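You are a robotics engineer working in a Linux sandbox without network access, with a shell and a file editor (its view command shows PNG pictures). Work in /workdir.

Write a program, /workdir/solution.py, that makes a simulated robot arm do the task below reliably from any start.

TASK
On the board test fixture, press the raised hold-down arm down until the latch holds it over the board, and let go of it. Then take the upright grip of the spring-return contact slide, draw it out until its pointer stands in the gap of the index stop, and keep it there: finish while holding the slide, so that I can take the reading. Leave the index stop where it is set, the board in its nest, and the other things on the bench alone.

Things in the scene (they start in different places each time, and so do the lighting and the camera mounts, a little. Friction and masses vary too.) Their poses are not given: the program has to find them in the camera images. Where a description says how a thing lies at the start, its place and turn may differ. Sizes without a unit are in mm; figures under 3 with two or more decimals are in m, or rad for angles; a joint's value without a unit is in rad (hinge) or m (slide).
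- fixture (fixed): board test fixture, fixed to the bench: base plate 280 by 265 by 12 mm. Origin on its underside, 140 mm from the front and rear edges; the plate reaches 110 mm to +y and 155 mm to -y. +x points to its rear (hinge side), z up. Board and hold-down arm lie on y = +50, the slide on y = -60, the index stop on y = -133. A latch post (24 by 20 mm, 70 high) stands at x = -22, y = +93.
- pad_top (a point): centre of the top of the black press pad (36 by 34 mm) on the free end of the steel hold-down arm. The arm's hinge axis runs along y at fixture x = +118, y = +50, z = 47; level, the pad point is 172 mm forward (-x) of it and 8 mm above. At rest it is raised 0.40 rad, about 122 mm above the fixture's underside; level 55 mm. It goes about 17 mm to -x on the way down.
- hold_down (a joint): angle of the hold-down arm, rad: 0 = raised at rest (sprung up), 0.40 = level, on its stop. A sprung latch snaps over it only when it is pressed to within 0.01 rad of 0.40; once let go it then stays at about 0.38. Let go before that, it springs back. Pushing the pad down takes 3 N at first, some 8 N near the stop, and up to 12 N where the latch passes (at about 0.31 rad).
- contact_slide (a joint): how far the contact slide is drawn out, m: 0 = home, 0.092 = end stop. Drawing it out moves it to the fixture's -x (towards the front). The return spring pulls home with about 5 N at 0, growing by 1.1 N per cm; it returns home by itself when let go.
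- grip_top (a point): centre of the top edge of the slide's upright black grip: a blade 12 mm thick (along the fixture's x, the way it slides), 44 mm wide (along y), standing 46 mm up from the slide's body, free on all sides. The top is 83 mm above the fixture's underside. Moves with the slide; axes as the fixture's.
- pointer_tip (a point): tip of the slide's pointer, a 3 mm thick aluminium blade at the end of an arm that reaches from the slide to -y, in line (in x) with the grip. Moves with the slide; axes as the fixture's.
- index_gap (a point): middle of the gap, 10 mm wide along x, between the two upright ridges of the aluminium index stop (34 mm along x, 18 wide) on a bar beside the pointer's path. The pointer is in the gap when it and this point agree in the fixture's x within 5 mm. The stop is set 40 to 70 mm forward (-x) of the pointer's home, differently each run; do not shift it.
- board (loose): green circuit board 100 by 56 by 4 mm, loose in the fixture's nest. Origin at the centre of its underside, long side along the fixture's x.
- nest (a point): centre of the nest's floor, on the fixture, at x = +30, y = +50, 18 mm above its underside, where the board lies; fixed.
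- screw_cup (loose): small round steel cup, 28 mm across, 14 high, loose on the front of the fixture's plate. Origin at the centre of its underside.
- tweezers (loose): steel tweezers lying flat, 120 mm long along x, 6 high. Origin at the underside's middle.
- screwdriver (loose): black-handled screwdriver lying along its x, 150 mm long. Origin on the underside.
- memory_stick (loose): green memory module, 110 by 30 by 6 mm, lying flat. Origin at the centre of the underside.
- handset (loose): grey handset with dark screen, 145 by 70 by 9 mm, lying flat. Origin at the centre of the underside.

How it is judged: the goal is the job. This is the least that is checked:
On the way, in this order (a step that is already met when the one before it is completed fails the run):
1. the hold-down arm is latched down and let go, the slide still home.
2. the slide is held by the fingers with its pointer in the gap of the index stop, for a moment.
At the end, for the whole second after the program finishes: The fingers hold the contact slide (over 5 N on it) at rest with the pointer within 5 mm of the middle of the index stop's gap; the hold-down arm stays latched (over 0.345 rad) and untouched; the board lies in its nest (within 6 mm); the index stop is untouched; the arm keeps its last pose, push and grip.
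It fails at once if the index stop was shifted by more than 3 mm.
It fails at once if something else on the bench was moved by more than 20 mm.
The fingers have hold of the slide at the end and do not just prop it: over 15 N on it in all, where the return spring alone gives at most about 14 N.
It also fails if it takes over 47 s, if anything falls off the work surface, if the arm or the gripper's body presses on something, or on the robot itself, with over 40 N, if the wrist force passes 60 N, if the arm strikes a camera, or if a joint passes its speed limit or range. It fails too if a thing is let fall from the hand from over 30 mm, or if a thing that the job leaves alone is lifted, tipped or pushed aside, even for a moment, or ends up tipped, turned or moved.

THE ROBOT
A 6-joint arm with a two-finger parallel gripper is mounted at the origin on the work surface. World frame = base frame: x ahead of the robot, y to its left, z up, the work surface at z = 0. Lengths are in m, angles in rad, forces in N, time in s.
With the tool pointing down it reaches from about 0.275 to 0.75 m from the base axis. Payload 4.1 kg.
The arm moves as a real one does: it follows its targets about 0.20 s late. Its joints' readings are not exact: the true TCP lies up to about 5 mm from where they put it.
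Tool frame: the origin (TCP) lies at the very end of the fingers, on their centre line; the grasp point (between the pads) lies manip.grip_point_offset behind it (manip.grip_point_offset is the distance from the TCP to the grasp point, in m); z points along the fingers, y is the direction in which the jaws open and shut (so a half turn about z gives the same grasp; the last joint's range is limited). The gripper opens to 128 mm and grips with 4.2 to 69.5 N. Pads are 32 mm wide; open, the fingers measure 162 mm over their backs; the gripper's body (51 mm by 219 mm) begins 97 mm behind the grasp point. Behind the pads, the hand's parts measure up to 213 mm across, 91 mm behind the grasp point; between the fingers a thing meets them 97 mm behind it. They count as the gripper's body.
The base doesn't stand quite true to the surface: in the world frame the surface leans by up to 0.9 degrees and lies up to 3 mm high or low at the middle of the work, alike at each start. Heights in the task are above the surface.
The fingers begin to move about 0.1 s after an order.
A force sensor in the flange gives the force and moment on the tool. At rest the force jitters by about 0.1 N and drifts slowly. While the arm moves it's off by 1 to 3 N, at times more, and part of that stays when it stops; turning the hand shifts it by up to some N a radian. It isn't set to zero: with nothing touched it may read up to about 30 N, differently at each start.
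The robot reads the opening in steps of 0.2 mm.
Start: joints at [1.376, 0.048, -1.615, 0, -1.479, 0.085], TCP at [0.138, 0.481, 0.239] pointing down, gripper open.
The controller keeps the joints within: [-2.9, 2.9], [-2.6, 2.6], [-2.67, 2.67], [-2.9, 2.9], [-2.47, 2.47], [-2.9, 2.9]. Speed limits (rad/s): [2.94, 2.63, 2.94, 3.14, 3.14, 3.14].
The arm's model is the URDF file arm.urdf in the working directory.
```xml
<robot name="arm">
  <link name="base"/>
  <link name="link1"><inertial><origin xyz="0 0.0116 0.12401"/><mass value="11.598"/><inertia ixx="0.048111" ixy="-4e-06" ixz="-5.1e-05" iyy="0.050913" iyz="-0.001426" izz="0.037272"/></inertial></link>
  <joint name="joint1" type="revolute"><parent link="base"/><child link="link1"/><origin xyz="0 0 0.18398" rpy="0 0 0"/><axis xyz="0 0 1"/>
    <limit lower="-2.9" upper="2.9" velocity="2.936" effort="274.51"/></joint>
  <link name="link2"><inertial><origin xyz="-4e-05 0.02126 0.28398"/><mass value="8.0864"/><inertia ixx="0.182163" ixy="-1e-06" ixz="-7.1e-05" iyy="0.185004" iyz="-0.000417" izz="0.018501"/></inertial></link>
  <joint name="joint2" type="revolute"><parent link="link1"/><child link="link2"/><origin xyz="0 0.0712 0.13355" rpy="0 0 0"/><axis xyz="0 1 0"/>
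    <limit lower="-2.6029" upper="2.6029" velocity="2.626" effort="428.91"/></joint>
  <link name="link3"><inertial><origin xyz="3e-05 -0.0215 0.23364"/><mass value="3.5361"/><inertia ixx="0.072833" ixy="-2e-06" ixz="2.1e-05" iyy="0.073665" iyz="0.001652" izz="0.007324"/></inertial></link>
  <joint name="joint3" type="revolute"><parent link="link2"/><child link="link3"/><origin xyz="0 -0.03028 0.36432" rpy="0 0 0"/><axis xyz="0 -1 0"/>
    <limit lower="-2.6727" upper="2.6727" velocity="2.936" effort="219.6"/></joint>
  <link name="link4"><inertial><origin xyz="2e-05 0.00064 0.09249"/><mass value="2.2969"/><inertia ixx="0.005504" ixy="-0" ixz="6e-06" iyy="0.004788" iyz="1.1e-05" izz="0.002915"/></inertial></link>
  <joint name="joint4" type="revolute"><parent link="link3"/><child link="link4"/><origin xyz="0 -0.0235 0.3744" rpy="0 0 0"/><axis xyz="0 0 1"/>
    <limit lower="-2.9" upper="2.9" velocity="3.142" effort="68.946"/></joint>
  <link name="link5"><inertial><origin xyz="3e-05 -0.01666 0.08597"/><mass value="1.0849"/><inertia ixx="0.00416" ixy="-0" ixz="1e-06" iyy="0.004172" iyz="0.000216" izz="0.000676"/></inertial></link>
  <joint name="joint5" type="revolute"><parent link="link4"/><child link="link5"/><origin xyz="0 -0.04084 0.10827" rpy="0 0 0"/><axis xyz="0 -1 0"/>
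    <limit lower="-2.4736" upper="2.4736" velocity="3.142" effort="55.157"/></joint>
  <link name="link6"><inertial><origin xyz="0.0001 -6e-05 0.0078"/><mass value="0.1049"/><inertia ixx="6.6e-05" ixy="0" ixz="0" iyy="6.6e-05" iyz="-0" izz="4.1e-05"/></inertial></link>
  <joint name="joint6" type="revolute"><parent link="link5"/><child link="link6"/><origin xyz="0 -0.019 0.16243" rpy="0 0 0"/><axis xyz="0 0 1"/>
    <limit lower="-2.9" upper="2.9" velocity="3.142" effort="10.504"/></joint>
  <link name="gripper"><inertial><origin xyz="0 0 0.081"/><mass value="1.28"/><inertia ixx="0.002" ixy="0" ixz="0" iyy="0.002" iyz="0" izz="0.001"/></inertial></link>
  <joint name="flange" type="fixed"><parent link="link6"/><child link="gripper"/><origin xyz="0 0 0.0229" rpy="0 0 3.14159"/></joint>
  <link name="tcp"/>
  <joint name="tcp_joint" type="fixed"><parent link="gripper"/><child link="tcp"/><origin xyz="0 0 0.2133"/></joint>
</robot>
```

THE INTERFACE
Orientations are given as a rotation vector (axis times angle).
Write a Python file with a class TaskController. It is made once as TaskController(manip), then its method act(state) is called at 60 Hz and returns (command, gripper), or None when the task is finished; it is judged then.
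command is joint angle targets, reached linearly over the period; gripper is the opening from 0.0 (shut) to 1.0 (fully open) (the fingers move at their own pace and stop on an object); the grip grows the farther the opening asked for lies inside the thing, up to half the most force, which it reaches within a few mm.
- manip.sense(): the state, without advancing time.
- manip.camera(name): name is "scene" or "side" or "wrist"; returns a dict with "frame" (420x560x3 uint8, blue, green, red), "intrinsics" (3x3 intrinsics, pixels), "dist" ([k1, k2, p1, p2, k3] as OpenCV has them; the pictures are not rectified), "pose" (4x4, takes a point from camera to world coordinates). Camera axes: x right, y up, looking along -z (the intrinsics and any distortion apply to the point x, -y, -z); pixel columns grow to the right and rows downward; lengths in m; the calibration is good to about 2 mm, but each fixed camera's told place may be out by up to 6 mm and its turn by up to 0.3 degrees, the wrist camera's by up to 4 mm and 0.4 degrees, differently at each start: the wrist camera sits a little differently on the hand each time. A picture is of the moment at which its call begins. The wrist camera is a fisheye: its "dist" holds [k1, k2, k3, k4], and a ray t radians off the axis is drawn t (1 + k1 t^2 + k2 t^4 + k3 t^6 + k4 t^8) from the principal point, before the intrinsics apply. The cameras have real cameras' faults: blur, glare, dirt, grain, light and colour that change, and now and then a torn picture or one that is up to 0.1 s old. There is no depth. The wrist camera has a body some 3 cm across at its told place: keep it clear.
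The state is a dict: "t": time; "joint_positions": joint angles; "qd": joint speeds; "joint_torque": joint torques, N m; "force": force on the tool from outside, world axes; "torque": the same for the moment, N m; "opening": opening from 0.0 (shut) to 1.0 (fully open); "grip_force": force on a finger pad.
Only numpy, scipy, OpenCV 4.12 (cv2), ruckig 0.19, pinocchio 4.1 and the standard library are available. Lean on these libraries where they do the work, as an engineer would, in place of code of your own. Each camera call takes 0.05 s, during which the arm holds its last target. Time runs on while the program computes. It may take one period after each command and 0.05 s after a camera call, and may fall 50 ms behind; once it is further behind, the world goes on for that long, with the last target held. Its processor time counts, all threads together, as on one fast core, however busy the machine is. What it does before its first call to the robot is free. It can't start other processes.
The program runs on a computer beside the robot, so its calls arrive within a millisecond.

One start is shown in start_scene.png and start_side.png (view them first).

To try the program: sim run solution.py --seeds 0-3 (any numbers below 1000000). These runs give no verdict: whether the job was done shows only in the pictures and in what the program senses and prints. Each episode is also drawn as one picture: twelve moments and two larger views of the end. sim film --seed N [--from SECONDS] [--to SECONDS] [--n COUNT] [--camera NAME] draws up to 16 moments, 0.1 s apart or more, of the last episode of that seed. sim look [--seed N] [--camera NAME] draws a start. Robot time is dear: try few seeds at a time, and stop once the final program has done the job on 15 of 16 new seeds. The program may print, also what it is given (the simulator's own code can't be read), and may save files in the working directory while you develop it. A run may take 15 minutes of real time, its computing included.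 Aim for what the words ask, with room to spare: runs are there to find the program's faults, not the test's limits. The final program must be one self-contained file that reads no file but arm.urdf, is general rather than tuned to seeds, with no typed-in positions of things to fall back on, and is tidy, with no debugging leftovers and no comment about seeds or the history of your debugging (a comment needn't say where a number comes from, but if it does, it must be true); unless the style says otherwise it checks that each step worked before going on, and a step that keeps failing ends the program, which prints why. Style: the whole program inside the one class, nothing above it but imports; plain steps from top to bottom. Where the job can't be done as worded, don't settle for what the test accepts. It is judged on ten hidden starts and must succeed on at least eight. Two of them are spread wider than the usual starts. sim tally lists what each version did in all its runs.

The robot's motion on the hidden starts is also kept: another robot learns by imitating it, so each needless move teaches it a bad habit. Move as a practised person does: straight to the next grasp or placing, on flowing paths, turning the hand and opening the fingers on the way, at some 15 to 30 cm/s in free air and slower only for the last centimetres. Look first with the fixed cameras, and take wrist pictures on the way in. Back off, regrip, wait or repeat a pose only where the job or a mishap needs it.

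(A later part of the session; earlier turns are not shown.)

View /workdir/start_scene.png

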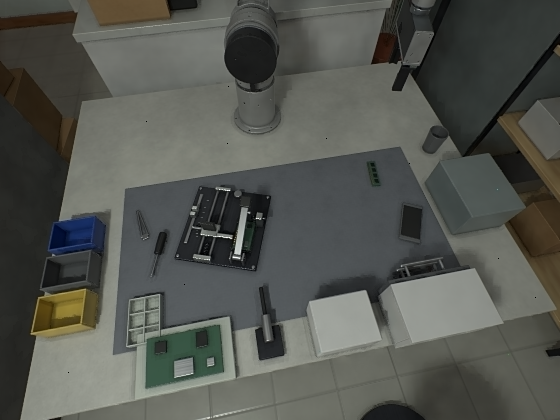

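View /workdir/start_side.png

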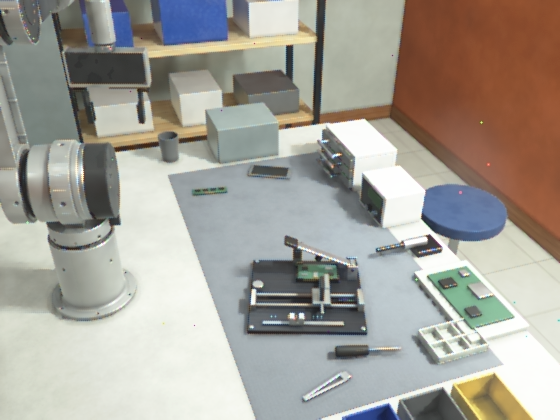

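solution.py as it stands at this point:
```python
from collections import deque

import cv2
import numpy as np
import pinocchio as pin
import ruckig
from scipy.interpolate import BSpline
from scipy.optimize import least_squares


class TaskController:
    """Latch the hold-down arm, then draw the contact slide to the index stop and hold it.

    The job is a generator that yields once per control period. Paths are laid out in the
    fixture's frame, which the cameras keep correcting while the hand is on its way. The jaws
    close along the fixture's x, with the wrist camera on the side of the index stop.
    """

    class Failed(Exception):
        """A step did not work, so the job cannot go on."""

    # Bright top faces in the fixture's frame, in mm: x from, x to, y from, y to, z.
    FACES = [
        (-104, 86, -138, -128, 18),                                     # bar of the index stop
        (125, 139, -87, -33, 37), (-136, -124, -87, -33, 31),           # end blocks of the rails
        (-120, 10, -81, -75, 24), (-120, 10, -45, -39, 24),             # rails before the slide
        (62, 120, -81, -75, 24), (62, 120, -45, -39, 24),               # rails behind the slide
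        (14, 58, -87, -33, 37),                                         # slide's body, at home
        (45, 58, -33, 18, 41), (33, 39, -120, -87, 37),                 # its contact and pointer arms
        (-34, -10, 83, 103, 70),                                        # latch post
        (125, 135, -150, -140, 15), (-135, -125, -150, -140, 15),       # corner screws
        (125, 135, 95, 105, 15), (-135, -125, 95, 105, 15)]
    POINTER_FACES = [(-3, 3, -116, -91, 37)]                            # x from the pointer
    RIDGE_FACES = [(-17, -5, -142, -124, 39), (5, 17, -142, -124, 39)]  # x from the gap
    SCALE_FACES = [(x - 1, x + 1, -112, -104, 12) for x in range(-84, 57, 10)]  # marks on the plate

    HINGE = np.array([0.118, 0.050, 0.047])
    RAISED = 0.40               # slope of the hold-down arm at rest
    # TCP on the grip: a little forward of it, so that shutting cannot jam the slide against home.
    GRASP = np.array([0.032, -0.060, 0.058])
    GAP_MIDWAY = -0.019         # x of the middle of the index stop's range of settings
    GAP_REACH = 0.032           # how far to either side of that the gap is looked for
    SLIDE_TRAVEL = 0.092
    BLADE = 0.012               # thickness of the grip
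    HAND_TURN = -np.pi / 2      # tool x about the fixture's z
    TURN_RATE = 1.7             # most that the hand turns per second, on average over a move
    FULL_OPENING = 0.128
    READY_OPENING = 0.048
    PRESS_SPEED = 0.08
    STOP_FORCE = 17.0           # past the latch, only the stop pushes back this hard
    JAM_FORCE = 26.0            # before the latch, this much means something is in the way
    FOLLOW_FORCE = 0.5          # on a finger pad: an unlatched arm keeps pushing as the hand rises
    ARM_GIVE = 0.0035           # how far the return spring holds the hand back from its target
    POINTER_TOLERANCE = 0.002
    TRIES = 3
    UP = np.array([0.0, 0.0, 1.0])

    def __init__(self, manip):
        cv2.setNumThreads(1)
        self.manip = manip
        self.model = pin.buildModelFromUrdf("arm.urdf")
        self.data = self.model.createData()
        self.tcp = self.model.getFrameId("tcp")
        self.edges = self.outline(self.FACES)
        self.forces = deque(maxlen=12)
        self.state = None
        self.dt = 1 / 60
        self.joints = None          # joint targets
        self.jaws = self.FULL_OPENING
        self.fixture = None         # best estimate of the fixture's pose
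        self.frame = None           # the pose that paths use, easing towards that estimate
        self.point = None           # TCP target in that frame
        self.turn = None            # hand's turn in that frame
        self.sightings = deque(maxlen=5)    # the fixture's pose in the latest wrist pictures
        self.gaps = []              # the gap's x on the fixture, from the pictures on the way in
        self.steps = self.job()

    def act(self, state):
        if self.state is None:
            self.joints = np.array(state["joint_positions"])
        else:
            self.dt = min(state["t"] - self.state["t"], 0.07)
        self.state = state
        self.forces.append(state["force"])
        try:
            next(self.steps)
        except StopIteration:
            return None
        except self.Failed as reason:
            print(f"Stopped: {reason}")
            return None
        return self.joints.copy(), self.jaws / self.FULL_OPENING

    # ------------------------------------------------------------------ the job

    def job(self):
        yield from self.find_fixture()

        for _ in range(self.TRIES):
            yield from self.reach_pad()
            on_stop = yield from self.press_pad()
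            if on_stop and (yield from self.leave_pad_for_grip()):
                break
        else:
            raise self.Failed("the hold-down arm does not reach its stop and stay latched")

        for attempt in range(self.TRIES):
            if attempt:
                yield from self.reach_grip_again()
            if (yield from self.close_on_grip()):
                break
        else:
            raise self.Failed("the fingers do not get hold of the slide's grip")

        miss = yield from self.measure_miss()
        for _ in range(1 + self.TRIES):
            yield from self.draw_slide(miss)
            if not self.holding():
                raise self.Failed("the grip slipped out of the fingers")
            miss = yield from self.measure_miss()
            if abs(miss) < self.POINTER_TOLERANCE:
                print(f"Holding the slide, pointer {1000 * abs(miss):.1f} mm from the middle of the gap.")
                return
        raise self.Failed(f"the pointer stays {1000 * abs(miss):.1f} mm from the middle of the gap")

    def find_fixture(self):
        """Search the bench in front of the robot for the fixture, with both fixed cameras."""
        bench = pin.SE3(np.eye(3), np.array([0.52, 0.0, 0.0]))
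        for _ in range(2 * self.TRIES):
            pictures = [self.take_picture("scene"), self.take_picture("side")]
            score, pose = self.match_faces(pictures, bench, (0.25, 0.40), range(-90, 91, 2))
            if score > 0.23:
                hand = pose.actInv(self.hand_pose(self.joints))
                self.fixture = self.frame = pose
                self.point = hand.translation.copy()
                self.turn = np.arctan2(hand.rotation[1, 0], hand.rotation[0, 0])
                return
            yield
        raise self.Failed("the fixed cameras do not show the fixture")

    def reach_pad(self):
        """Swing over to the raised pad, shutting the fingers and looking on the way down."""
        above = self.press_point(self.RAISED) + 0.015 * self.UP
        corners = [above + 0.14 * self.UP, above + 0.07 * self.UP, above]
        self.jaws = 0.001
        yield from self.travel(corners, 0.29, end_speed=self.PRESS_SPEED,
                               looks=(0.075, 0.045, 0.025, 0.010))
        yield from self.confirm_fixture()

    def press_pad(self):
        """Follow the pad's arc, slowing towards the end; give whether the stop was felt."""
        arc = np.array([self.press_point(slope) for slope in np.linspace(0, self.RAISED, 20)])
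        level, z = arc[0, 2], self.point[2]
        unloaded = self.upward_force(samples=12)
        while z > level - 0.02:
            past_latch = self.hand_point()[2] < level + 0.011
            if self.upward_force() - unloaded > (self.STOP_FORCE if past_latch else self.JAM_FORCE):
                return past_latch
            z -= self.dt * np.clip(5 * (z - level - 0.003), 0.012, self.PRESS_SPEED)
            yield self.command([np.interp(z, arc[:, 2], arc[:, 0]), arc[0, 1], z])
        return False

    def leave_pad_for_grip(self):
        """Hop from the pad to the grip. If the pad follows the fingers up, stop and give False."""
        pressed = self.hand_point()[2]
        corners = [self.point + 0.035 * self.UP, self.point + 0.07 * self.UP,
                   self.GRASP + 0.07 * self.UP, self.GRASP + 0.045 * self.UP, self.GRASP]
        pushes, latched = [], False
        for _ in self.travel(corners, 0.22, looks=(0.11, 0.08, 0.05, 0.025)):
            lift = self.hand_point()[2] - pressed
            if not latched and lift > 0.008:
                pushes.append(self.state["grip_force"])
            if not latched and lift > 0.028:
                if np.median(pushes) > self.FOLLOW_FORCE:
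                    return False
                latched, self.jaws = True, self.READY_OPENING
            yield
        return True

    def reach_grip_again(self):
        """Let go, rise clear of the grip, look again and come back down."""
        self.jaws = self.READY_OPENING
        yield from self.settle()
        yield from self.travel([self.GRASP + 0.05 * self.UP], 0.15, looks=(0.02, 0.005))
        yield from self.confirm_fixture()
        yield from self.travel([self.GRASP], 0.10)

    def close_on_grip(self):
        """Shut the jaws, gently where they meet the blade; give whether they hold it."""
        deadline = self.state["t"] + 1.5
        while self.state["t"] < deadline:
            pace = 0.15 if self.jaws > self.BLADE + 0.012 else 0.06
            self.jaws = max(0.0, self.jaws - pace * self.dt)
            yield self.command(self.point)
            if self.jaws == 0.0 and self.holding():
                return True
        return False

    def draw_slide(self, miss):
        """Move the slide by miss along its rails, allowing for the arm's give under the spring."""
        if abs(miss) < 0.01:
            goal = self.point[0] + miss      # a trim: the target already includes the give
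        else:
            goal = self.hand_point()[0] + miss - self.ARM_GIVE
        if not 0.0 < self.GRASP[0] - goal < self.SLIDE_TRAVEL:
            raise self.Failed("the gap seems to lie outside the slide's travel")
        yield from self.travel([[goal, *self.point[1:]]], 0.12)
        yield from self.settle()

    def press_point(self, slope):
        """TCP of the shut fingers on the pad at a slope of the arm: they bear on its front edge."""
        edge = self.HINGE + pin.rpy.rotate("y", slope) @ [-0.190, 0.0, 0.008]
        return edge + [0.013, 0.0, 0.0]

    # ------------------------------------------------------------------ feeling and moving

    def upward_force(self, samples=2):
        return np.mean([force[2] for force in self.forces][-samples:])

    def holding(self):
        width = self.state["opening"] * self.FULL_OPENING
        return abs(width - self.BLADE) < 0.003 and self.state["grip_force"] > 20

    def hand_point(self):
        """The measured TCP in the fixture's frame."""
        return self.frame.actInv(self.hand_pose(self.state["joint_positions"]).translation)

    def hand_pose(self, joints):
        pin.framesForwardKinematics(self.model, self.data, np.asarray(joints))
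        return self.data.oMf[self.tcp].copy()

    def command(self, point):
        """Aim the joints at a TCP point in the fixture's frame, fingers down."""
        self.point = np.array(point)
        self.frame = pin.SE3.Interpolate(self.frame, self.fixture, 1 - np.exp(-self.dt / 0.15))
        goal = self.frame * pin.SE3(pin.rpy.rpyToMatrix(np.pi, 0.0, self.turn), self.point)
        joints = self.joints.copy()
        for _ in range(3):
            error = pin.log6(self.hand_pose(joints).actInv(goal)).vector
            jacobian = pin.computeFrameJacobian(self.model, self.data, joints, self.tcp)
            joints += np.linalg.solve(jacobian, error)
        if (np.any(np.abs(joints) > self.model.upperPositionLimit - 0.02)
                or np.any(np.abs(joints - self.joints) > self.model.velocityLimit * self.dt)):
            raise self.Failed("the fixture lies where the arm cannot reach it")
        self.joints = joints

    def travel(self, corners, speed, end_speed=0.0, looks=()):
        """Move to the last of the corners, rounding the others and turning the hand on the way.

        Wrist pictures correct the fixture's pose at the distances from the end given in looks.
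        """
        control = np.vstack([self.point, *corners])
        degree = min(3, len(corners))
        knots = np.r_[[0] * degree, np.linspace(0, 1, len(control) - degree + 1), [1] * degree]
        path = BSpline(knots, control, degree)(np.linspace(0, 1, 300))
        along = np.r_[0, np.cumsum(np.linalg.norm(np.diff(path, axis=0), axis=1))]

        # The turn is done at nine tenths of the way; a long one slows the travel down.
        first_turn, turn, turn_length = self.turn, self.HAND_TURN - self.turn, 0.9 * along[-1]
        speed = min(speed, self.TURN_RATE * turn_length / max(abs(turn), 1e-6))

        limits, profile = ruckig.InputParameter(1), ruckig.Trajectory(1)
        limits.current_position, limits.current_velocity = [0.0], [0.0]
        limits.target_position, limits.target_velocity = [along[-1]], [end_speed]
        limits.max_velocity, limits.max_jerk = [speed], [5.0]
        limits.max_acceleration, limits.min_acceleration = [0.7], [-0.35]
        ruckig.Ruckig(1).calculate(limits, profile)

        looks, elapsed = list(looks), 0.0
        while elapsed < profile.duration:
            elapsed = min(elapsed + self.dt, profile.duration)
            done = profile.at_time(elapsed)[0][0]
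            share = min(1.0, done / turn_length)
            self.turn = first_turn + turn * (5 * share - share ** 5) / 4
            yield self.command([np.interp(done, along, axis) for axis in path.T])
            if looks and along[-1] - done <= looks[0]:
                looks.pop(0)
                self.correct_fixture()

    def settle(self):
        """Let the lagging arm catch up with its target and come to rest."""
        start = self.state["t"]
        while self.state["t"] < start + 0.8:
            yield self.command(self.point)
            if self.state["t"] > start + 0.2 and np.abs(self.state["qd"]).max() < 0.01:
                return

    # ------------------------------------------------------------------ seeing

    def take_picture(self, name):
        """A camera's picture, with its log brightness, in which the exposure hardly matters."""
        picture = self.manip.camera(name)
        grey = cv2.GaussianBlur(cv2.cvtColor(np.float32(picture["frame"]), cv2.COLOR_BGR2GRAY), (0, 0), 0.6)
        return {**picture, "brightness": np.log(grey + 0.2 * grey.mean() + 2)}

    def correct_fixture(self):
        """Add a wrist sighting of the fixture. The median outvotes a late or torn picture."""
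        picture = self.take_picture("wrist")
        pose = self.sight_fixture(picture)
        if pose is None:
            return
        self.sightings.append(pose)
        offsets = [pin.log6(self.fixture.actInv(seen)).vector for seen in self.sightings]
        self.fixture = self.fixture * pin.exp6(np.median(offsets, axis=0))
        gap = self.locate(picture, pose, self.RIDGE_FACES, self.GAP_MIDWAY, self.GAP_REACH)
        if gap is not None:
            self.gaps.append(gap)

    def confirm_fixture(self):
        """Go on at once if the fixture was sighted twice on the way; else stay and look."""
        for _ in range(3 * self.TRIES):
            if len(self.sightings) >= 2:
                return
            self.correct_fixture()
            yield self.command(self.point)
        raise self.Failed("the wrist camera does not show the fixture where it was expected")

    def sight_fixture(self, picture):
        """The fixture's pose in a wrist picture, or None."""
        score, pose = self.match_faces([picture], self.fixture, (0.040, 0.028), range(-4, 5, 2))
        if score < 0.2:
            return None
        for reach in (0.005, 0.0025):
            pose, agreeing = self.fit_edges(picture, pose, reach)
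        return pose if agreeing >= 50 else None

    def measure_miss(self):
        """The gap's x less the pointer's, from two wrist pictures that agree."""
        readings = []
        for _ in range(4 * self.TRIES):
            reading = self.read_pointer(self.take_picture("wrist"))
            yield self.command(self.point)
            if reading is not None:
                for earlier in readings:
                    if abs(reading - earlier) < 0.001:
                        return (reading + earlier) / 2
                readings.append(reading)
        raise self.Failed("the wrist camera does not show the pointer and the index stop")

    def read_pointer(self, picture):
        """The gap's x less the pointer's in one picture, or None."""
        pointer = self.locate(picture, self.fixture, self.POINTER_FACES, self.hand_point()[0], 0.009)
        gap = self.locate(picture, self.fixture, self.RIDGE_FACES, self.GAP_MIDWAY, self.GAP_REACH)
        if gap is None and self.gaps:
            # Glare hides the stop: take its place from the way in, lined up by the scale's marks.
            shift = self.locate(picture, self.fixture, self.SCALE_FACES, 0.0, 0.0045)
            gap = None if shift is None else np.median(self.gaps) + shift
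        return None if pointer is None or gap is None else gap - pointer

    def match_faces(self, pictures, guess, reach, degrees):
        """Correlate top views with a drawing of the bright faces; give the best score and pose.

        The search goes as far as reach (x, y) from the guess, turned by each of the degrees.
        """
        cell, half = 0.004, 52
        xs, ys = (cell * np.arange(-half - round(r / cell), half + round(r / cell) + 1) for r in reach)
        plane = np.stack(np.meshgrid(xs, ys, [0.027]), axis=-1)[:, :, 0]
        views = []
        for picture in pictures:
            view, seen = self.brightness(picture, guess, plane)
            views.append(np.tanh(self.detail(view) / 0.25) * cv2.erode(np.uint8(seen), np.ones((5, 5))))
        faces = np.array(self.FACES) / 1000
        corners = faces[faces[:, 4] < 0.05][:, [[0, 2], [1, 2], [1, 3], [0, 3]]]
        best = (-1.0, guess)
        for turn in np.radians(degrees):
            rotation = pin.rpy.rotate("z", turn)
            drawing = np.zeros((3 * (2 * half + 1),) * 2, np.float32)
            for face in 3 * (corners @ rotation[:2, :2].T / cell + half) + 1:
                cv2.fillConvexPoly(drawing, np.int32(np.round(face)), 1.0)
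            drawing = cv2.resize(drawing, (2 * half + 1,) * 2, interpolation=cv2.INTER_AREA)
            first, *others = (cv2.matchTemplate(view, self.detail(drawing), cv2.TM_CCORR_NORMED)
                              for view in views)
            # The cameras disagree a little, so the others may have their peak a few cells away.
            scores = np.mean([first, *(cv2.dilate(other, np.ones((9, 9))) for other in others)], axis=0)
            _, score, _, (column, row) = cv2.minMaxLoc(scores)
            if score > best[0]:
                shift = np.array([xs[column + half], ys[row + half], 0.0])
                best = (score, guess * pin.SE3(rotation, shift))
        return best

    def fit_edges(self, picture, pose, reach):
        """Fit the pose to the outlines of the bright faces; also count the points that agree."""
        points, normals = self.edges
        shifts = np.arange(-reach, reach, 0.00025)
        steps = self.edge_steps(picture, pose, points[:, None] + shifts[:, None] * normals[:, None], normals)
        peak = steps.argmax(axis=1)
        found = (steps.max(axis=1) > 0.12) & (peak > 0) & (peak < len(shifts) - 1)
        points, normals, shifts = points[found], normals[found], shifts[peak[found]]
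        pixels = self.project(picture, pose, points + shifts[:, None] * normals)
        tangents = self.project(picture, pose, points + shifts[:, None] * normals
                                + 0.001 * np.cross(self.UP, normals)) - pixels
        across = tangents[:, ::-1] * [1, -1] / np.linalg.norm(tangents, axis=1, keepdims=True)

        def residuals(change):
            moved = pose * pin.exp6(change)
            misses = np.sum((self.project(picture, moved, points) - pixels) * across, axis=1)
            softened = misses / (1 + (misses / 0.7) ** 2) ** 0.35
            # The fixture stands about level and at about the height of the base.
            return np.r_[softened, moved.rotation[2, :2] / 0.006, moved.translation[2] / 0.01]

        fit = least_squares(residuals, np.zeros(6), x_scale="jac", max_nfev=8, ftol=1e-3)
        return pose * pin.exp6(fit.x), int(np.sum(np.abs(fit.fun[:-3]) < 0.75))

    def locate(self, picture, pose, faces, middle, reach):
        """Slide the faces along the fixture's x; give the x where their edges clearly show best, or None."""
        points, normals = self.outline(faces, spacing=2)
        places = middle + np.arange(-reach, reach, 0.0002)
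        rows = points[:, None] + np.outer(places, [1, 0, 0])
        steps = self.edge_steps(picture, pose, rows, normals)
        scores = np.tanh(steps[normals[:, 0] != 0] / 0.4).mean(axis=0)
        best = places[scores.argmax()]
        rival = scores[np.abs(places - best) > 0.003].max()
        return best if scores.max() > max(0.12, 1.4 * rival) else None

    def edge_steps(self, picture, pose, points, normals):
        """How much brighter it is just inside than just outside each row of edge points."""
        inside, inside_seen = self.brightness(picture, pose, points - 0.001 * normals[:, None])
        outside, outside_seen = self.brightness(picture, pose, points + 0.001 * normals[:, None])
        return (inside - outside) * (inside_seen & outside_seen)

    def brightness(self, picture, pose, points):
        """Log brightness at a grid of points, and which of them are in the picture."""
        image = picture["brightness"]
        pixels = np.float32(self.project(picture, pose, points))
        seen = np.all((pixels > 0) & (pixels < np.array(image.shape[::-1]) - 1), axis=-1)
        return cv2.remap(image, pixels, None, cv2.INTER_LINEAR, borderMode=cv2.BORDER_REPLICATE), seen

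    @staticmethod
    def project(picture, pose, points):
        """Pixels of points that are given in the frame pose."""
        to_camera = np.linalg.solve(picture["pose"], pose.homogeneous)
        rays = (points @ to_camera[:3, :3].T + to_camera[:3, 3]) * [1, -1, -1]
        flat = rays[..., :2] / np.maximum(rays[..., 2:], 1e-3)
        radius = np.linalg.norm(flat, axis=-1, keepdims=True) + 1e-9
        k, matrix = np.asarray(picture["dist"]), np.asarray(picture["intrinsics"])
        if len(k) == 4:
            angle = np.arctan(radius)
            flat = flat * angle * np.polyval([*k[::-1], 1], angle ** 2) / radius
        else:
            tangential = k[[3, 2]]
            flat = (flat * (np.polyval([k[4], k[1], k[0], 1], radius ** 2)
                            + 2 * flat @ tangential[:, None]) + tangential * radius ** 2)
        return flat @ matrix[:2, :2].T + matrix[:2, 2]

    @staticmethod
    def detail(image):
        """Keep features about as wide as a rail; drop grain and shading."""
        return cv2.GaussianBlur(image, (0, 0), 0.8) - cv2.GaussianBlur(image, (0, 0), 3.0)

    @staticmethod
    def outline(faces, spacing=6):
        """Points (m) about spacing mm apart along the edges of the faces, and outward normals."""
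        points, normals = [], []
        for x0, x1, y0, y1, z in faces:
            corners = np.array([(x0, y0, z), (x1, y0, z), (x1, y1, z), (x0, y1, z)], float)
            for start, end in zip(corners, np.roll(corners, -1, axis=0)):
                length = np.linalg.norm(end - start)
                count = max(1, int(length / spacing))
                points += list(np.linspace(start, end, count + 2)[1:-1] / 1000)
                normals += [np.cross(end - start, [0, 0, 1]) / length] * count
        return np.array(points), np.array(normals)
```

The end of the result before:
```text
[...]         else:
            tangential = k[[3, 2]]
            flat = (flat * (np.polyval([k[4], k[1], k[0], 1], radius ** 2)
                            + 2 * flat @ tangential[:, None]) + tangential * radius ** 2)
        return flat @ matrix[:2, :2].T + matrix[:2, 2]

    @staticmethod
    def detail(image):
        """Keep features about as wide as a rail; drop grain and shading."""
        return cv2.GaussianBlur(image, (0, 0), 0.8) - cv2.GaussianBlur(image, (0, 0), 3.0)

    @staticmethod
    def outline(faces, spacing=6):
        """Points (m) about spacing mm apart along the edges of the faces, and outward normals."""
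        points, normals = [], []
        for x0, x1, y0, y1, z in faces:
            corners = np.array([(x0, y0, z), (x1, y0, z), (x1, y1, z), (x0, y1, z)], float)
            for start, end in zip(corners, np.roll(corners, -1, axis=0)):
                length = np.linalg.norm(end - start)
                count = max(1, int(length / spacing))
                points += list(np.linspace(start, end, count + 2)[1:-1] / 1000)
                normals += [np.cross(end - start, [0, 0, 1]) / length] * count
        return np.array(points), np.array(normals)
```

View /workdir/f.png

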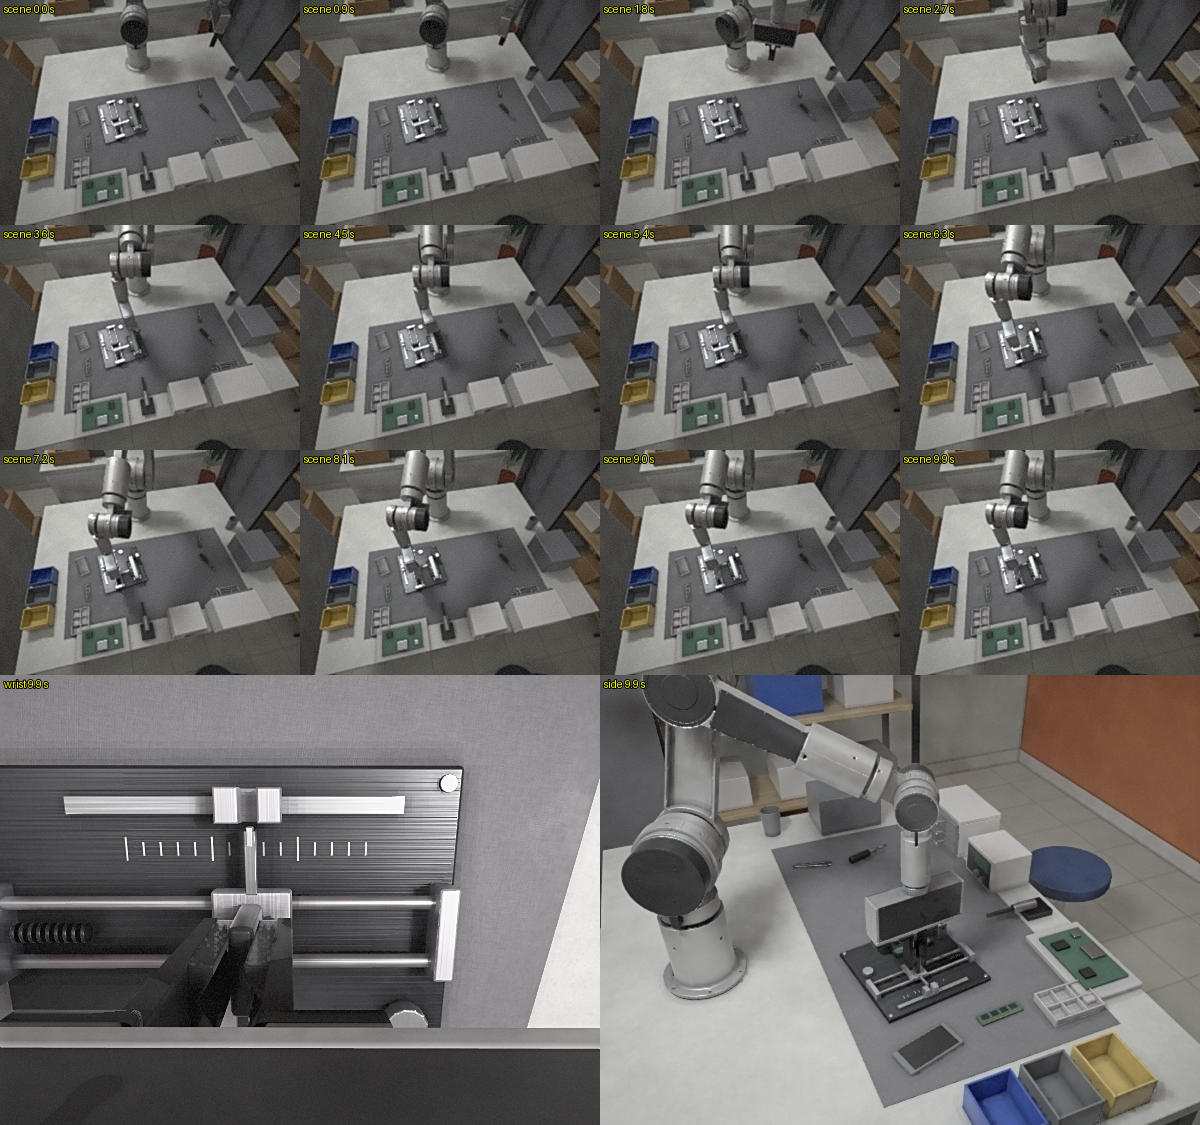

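```bash
cd /workdir; sed -i 's/deque(maxlen=5)/deque(maxlen=7)/' solution.py
cat > ends.py <<'E'
import cv2,numpy as np,re,sys
I=[]
for f in re.findall(r'/workdir\S+png',open(sys.argv[1]).read()):
    im=cv2.imread(f);I.append(np.hstack([im[745:1045,100:420],cv2.resize(im[860:1060,790:1070],None,fx=1.5,fy=1.5,interpolation=cv2.INTER_CUBIC),cv2.resize(im[525:625,975:1095],None,fx=3,fy=3,interpolation=cv2.INTER_CUBIC)]))
cv2.imwrite('f.png',np.vstack([np.hstack(I[i:i+2]) for i in range(0,len(I),2)]))
E
sim run solution.py --seeds 2000-2007 | tee v1.txt; python3 ends.py v1.txt
```

View /workdir/f.png

```text
seed 2000: ran (9.62 s, 0.13 s of it while the program computed)
  peaks (forces smoothed over 0.04 s; joint_speed as a share of its limit): {'wrist_N': 32.96, 'joint_speed': 0.4}
  printed:
    Holding the slide, pointer 0.6 mm from the middle of the gap.
seed 2001: ran (9.48 s, 0.12 s of it while the program computed)
  peaks (forces smoothed over 0.04 s; joint_speed as a share of its limit): {'wrist_N': 30.88, 'joint_speed': 0.32}
  printed:
    Holding the slide, pointer 0.1 mm from the middle of the gap.
seed 2002: ran (9.28 s, 0.15 s of it while the program computed)
  peaks (forces smoothed over 0.04 s; joint_speed as a share of its limit): {'wrist_N': 29.21, 'joint_speed': 0.49}
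  printed:
    Holding the slide, pointer 0.2 mm from the middle of the gap.
seed 2003: ran (8.72 s, 0.14 s of it while the program computed)
  peaks (forces smoothed over 0.04 s; joint_speed as a share of its limit): {'wrist_N': 32.0, 'joint_speed': 0.45}
  printed:
    Holding the slide, pointer 0.2 mm from the middle of the gap.
seed 2004: ran (9.49 s, 0.12 s of it while the program computed)
  peaks (forces smoothed over 0.04 s; joint_speed as a share of its limit): {'wrist_N': 30.97, 'joint_speed': 0.36}
  printed:
    Holding the slide, pointer 0.7 mm from the middle of the gap.
seed 2005: ran (9.45 s, 0.13 s of it while the program computed)
  peaks (forces smoothed over 0.04 s; joint_speed as a share of its limit): {'wrist_N': 33.33, 'joint_speed': 0.35}
  printed:
    Holding the slide, pointer 0.4 mm from the middle of the gap.
seed 2006: ran (9.2 s, 0.13 s of it while the program computed)
  peaks (forces smoothed over 0.04 s; joint_speed as a share of its limit): {'wrist_N': 30.6, 'joint_speed': 0.48}
  printed:
    Holding the slide, pointer 0.1 mm from the middle of the gap.
seed 2007: ran (9.11 s, 0.11 s of it while the program computed)
  peaks (forces smoothed over 0.04 s; joint_speed as a share of its limit): {'wrist_N': 31.25, 'joint_speed': 0.4}
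  printed:
    Holding the slide, pointer 0.1 mm from the middle of the gap.
seed 2000 drawn, picture: /workdir/pics/film_29_2000.png
seed 2001 drawn, picture: /workdir/pics/film_29_2001.png
seed 2002 drawn, picture: /workdir/pics/film_29_2002.png
seed 2003 drawn, picture: /workdir/pics/film_29_2003.png
seed 2004 drawn, picture: /workdir/pics/film_29_2004.png
seed 2005 drawn, picture: /workdir/pics/film_29_2005.png
seed 2006 drawn, picture: /workdir/pics/film_29_2006.png
seed 2007 drawn, picture: /workdir/pics/film_29_2007.png
8 run
```

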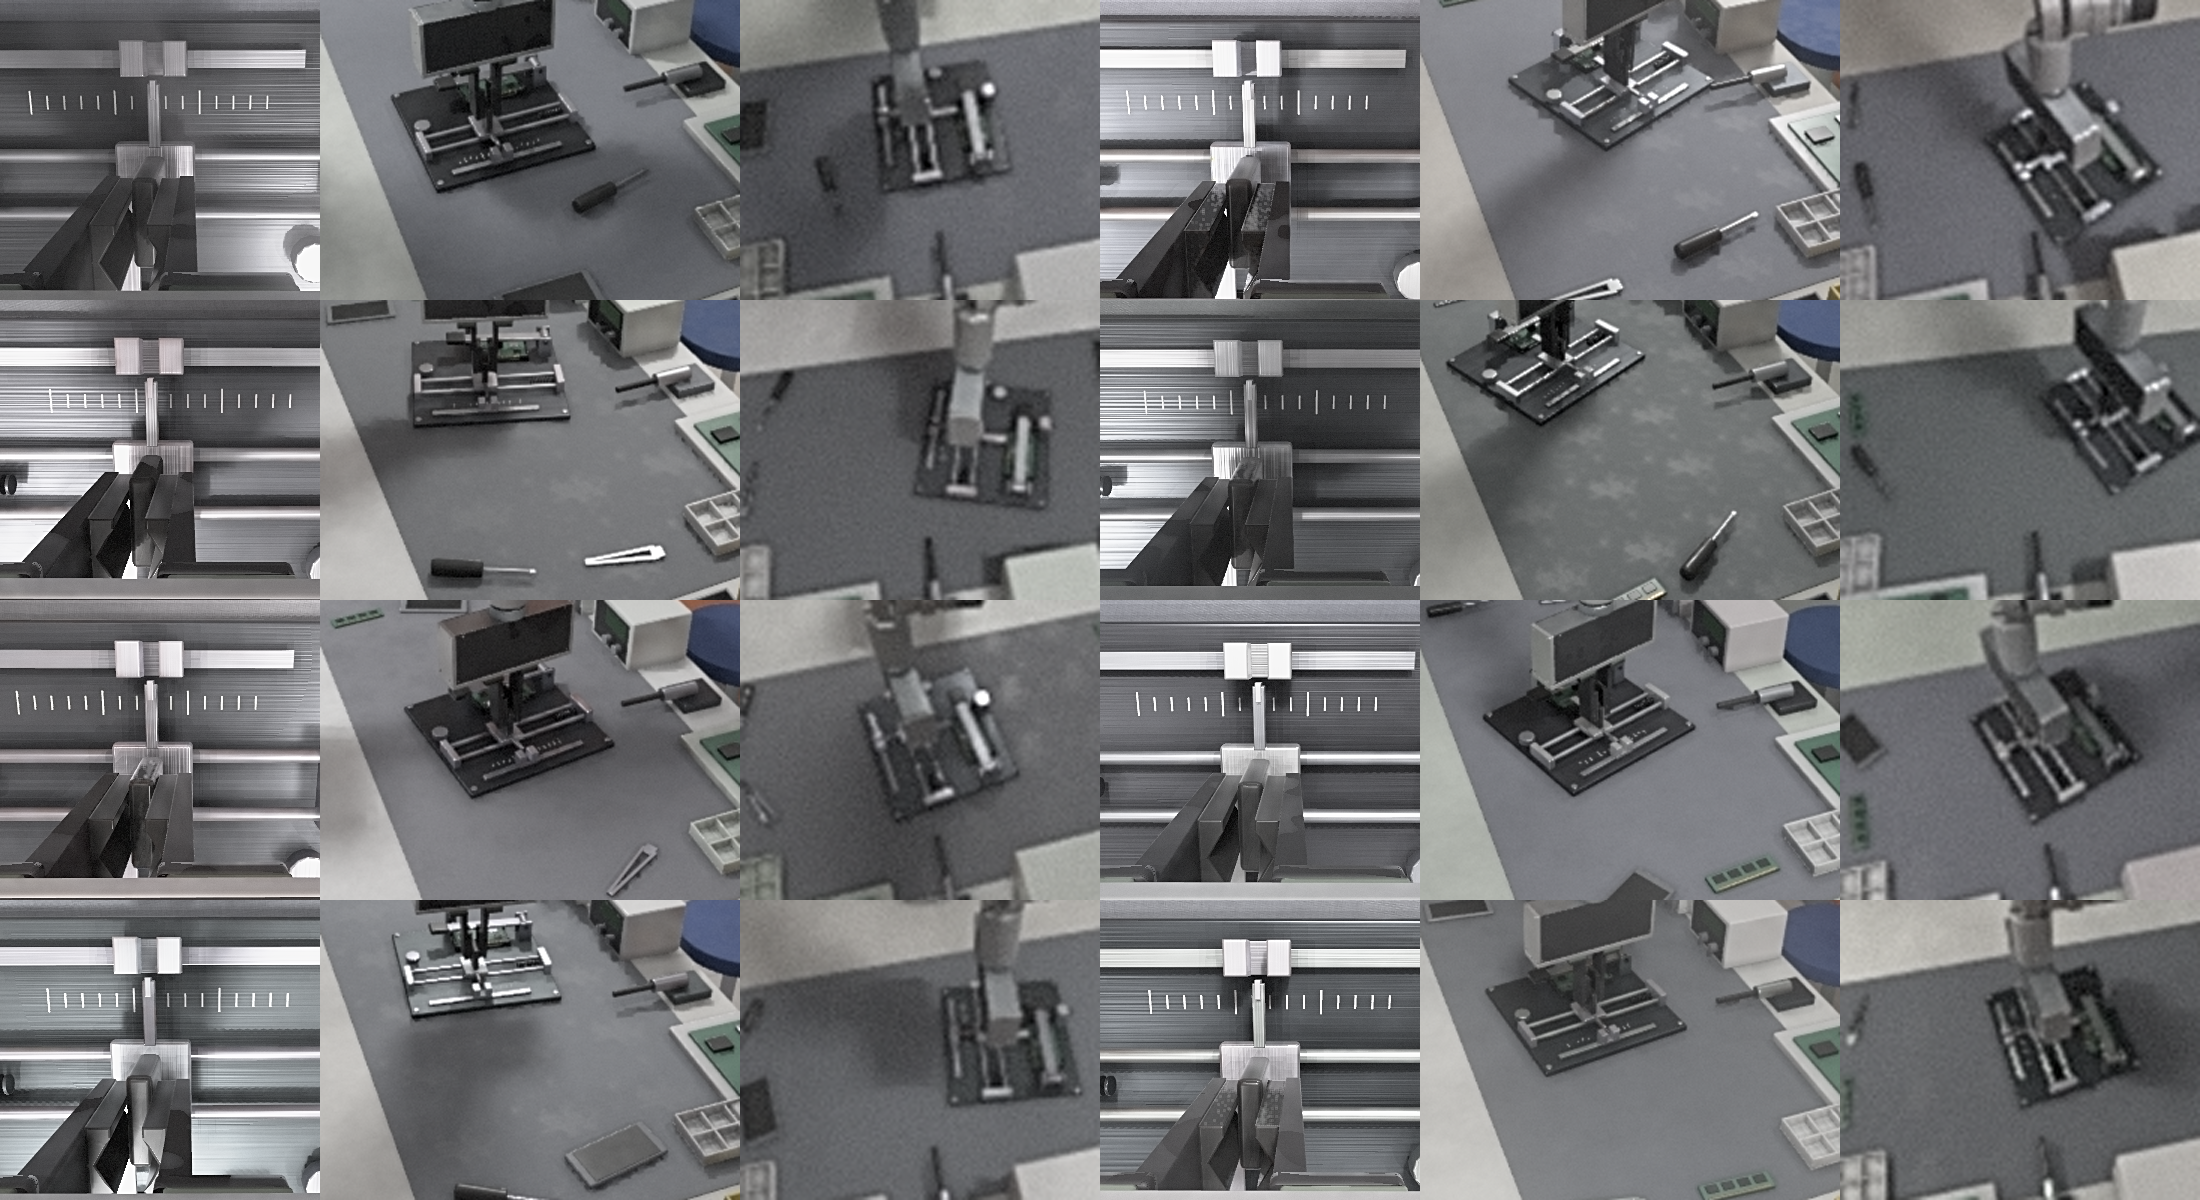

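```bash
cd /workdir; sim run solution.py --seeds 2008-2015 | tee v2.txt | grep -v drawn; python3 ends.py v2.txt; sim tally
```

View /workdir/f.png

```text
seed 2008: ran (9.55 s, 0.13 s of it while the program computed)
  peaks (forces smoothed over 0.04 s; joint_speed as a share of its limit): {'wrist_N': 30.49, 'joint_speed': 0.45}
  printed:
    Holding the slide, pointer 0.3 mm from the middle of the gap.
seed 2009: ran (9.25 s, 0.13 s of it while the program computed)
  peaks (forces smoothed over 0.04 s; joint_speed as a share of its limit): {'wrist_N': 30.96, 'joint_speed': 0.45}
  printed:
    Holding the slide, pointer 0.2 mm from the middle of the gap.
seed 2010: ran (9.44 s, 0.12 s of it while the program computed)
  peaks (forces smoothed over 0.04 s; joint_speed as a share of its limit): {'wrist_N': 29.34, 'joint_speed': 0.42}
  printed:
    Holding the slide, pointer 0.0 mm from the middle of the gap.
seed 2011: ran (9.22 s, 0.12 s of it while the program computed)
  peaks (forces smoothed over 0.04 s; joint_speed as a share of its limit): {'wrist_N': 30.28, 'joint_speed': 0.45}
  printed:
    Holding the slide, pointer 0.0 mm from the middle of the gap.
seed 2012: ran (9.65 s, 0.13 s of it while the program computed)
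  peaks (forces smoothed over 0.04 s; joint_speed as a share of its limit): {'wrist_N': 31.57, 'joint_speed': 0.45}
  printed:
    Holding the slide, pointer 0.9 mm from the middle of the gap.
seed 2013: ran (9.21 s, 0.14 s of it while the program computed)
  peaks (forces smoothed over 0.04 s; joint_speed as a share of its limit): {'wrist_N': 31.95, 'joint_speed': 0.37}
  printed:
    Holding the slide, pointer 0.4 mm from the middle of the gap.
seed 2014: ran (9.22 s, 0.14 s of it while the program computed)
  peaks (forces smoothed over 0.04 s; joint_speed as a share of its limit): {'wrist_N': 28.75, 'joint_speed': 0.42}
  printed:
    Holding the slide, pointer 0.4 mm from the middle of the gap.
seed 2015: ran (9.61 s, 0.12 s of it while the program computed)
  peaks (forces smoothed over 0.04 s; joint_speed as a share of its limit): {'wrist_N': 33.89, 'joint_speed': 0.36}
  printed:
    Holding the slide, pointer 0.1 mm from the middle of the gap.
8 run
version 1, probe0.py: 6 runs, on seeds 0-5; peak wrist force 0 N, highest fall 0 mm, largest shift of a thing to be left alone 0 mm
version 2, probe1.py: 1 runs, on seeds 0; peak wrist force 2 N, highest fall 0 mm, largest shift of a thing to be left alone 0 mm
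version 3, dev.py: 2 runs, on seeds 0-1; peak wrist force 32 N, highest fall 0 mm, largest shift of a thing to be left alone 0 mm
version 4, dev.py: 1 runs, on seeds 1; peak wrist force 34 N, highest fall 0 mm, largest shift of a thing to be left alone 0 mm
version 5, dev_fault.py: 1 runs, on seeds 2; peak wrist force 14 N, highest fall 0 mm, largest shift of a thing to be left alone 0 mm
version 6, dev_fault.py: 1 runs, on seeds 3; peak wrist force 32 N, highest fall 0 mm, largest shift of a thing to be left alone 0 mm
version 7, dev.py: 4 runs, on seeds 4-7; peak wrist force 31 N, highest fall 0 mm, largest shift of a thing to be left alone 0 mm
version 8, dev.py: 4 runs, on seeds 113,118,120,139; peak wrist force 33 N, highest fall 0 mm, largest shift of a thing to be left alone 0 mm
version 9, dev.py: 1 runs, on seeds 120; peak wrist force 32 N, highest fall 0 mm, largest shift of a thing to be left alone 0 mm
version 10, solution.py as it stands: 16 runs, on seeds 2000-2015; peak wrist force 34 N, highest fall 0 mm, largest shift of a thing to be left alone 0 mm
```

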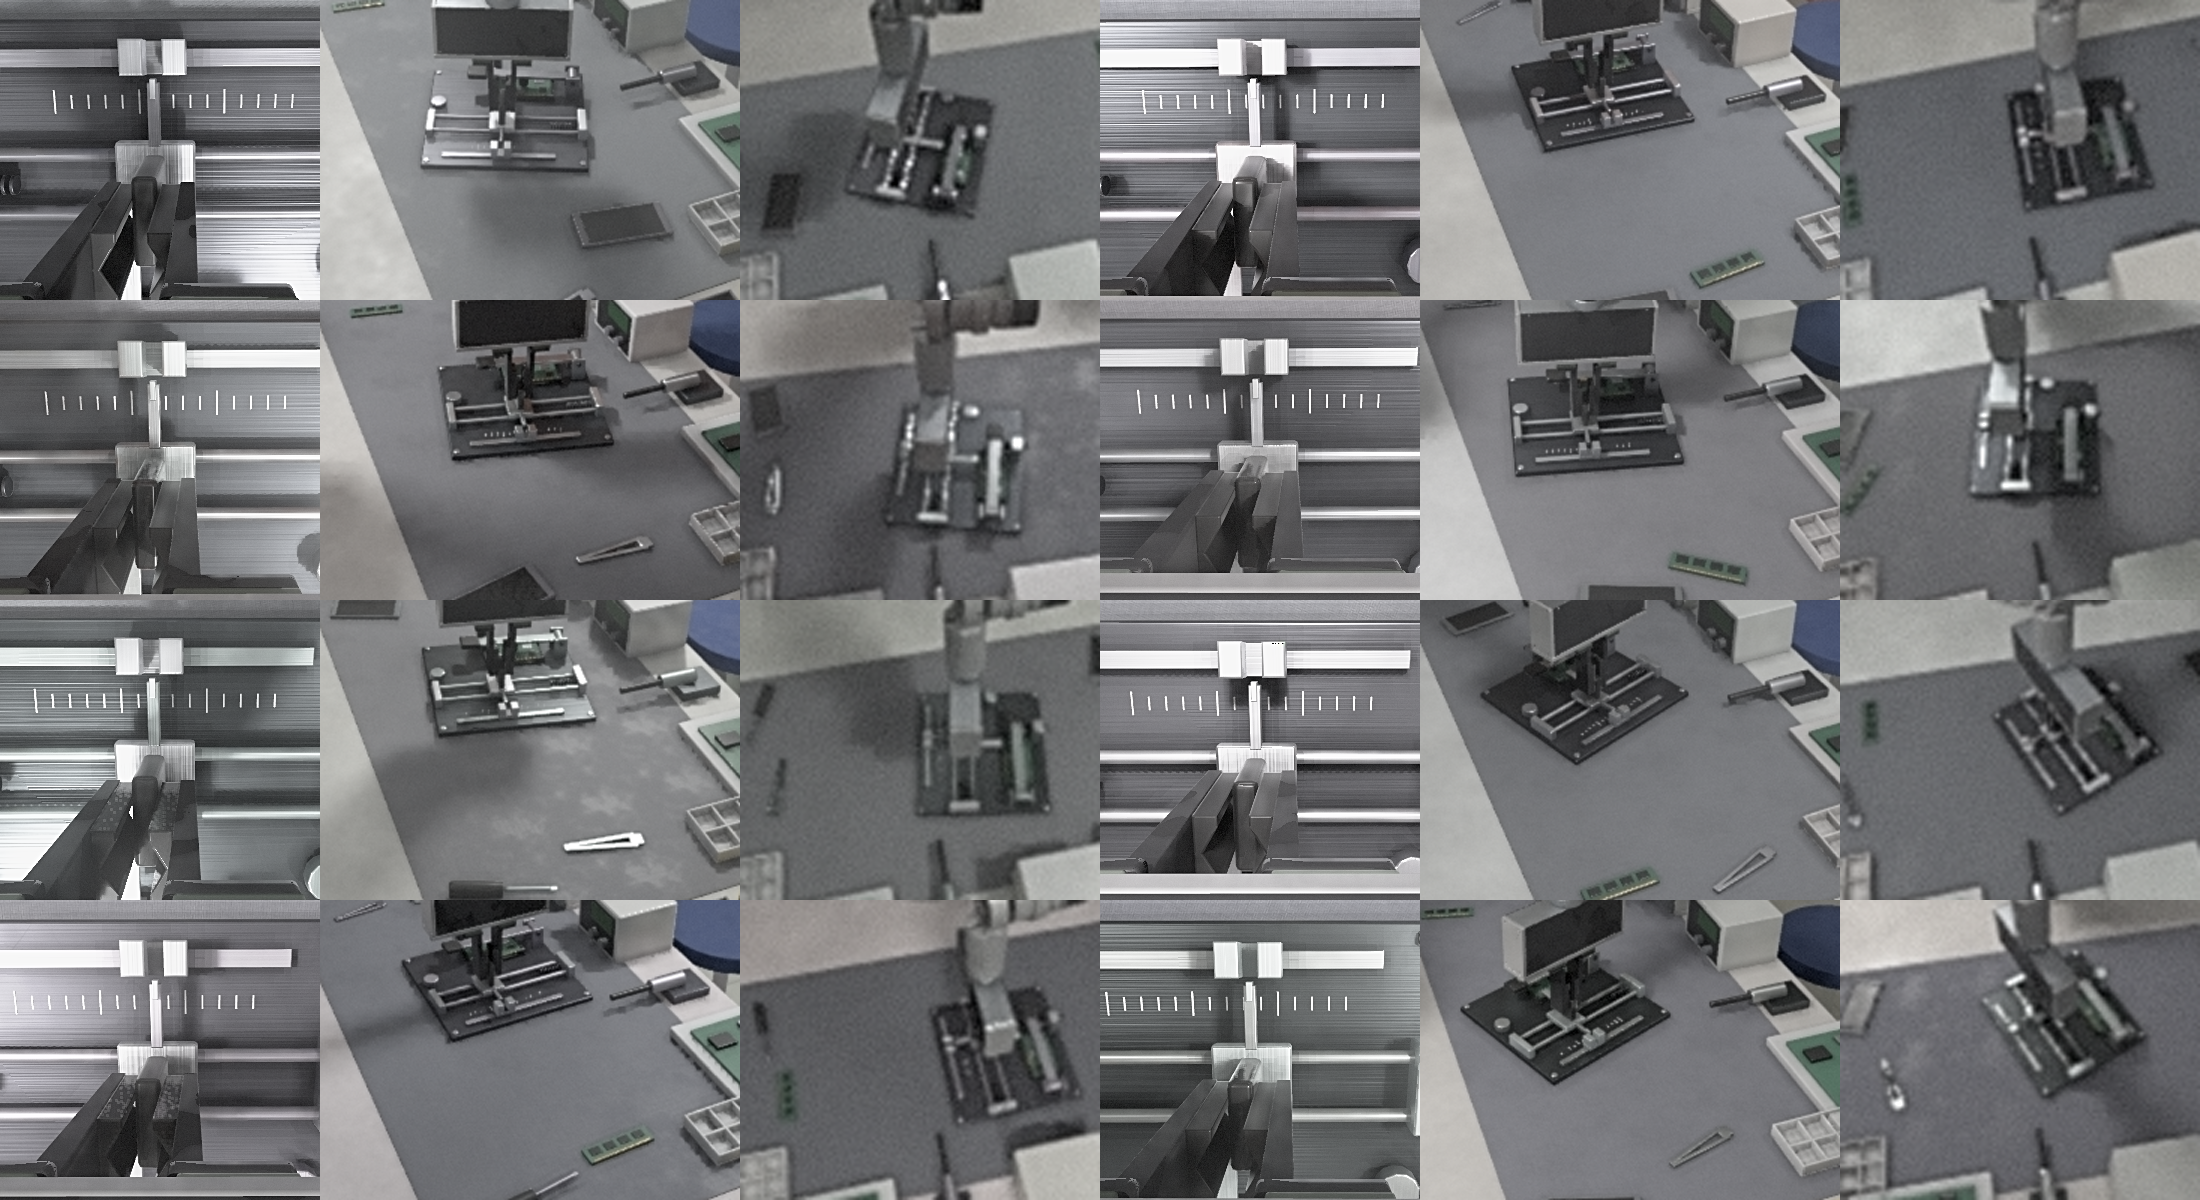

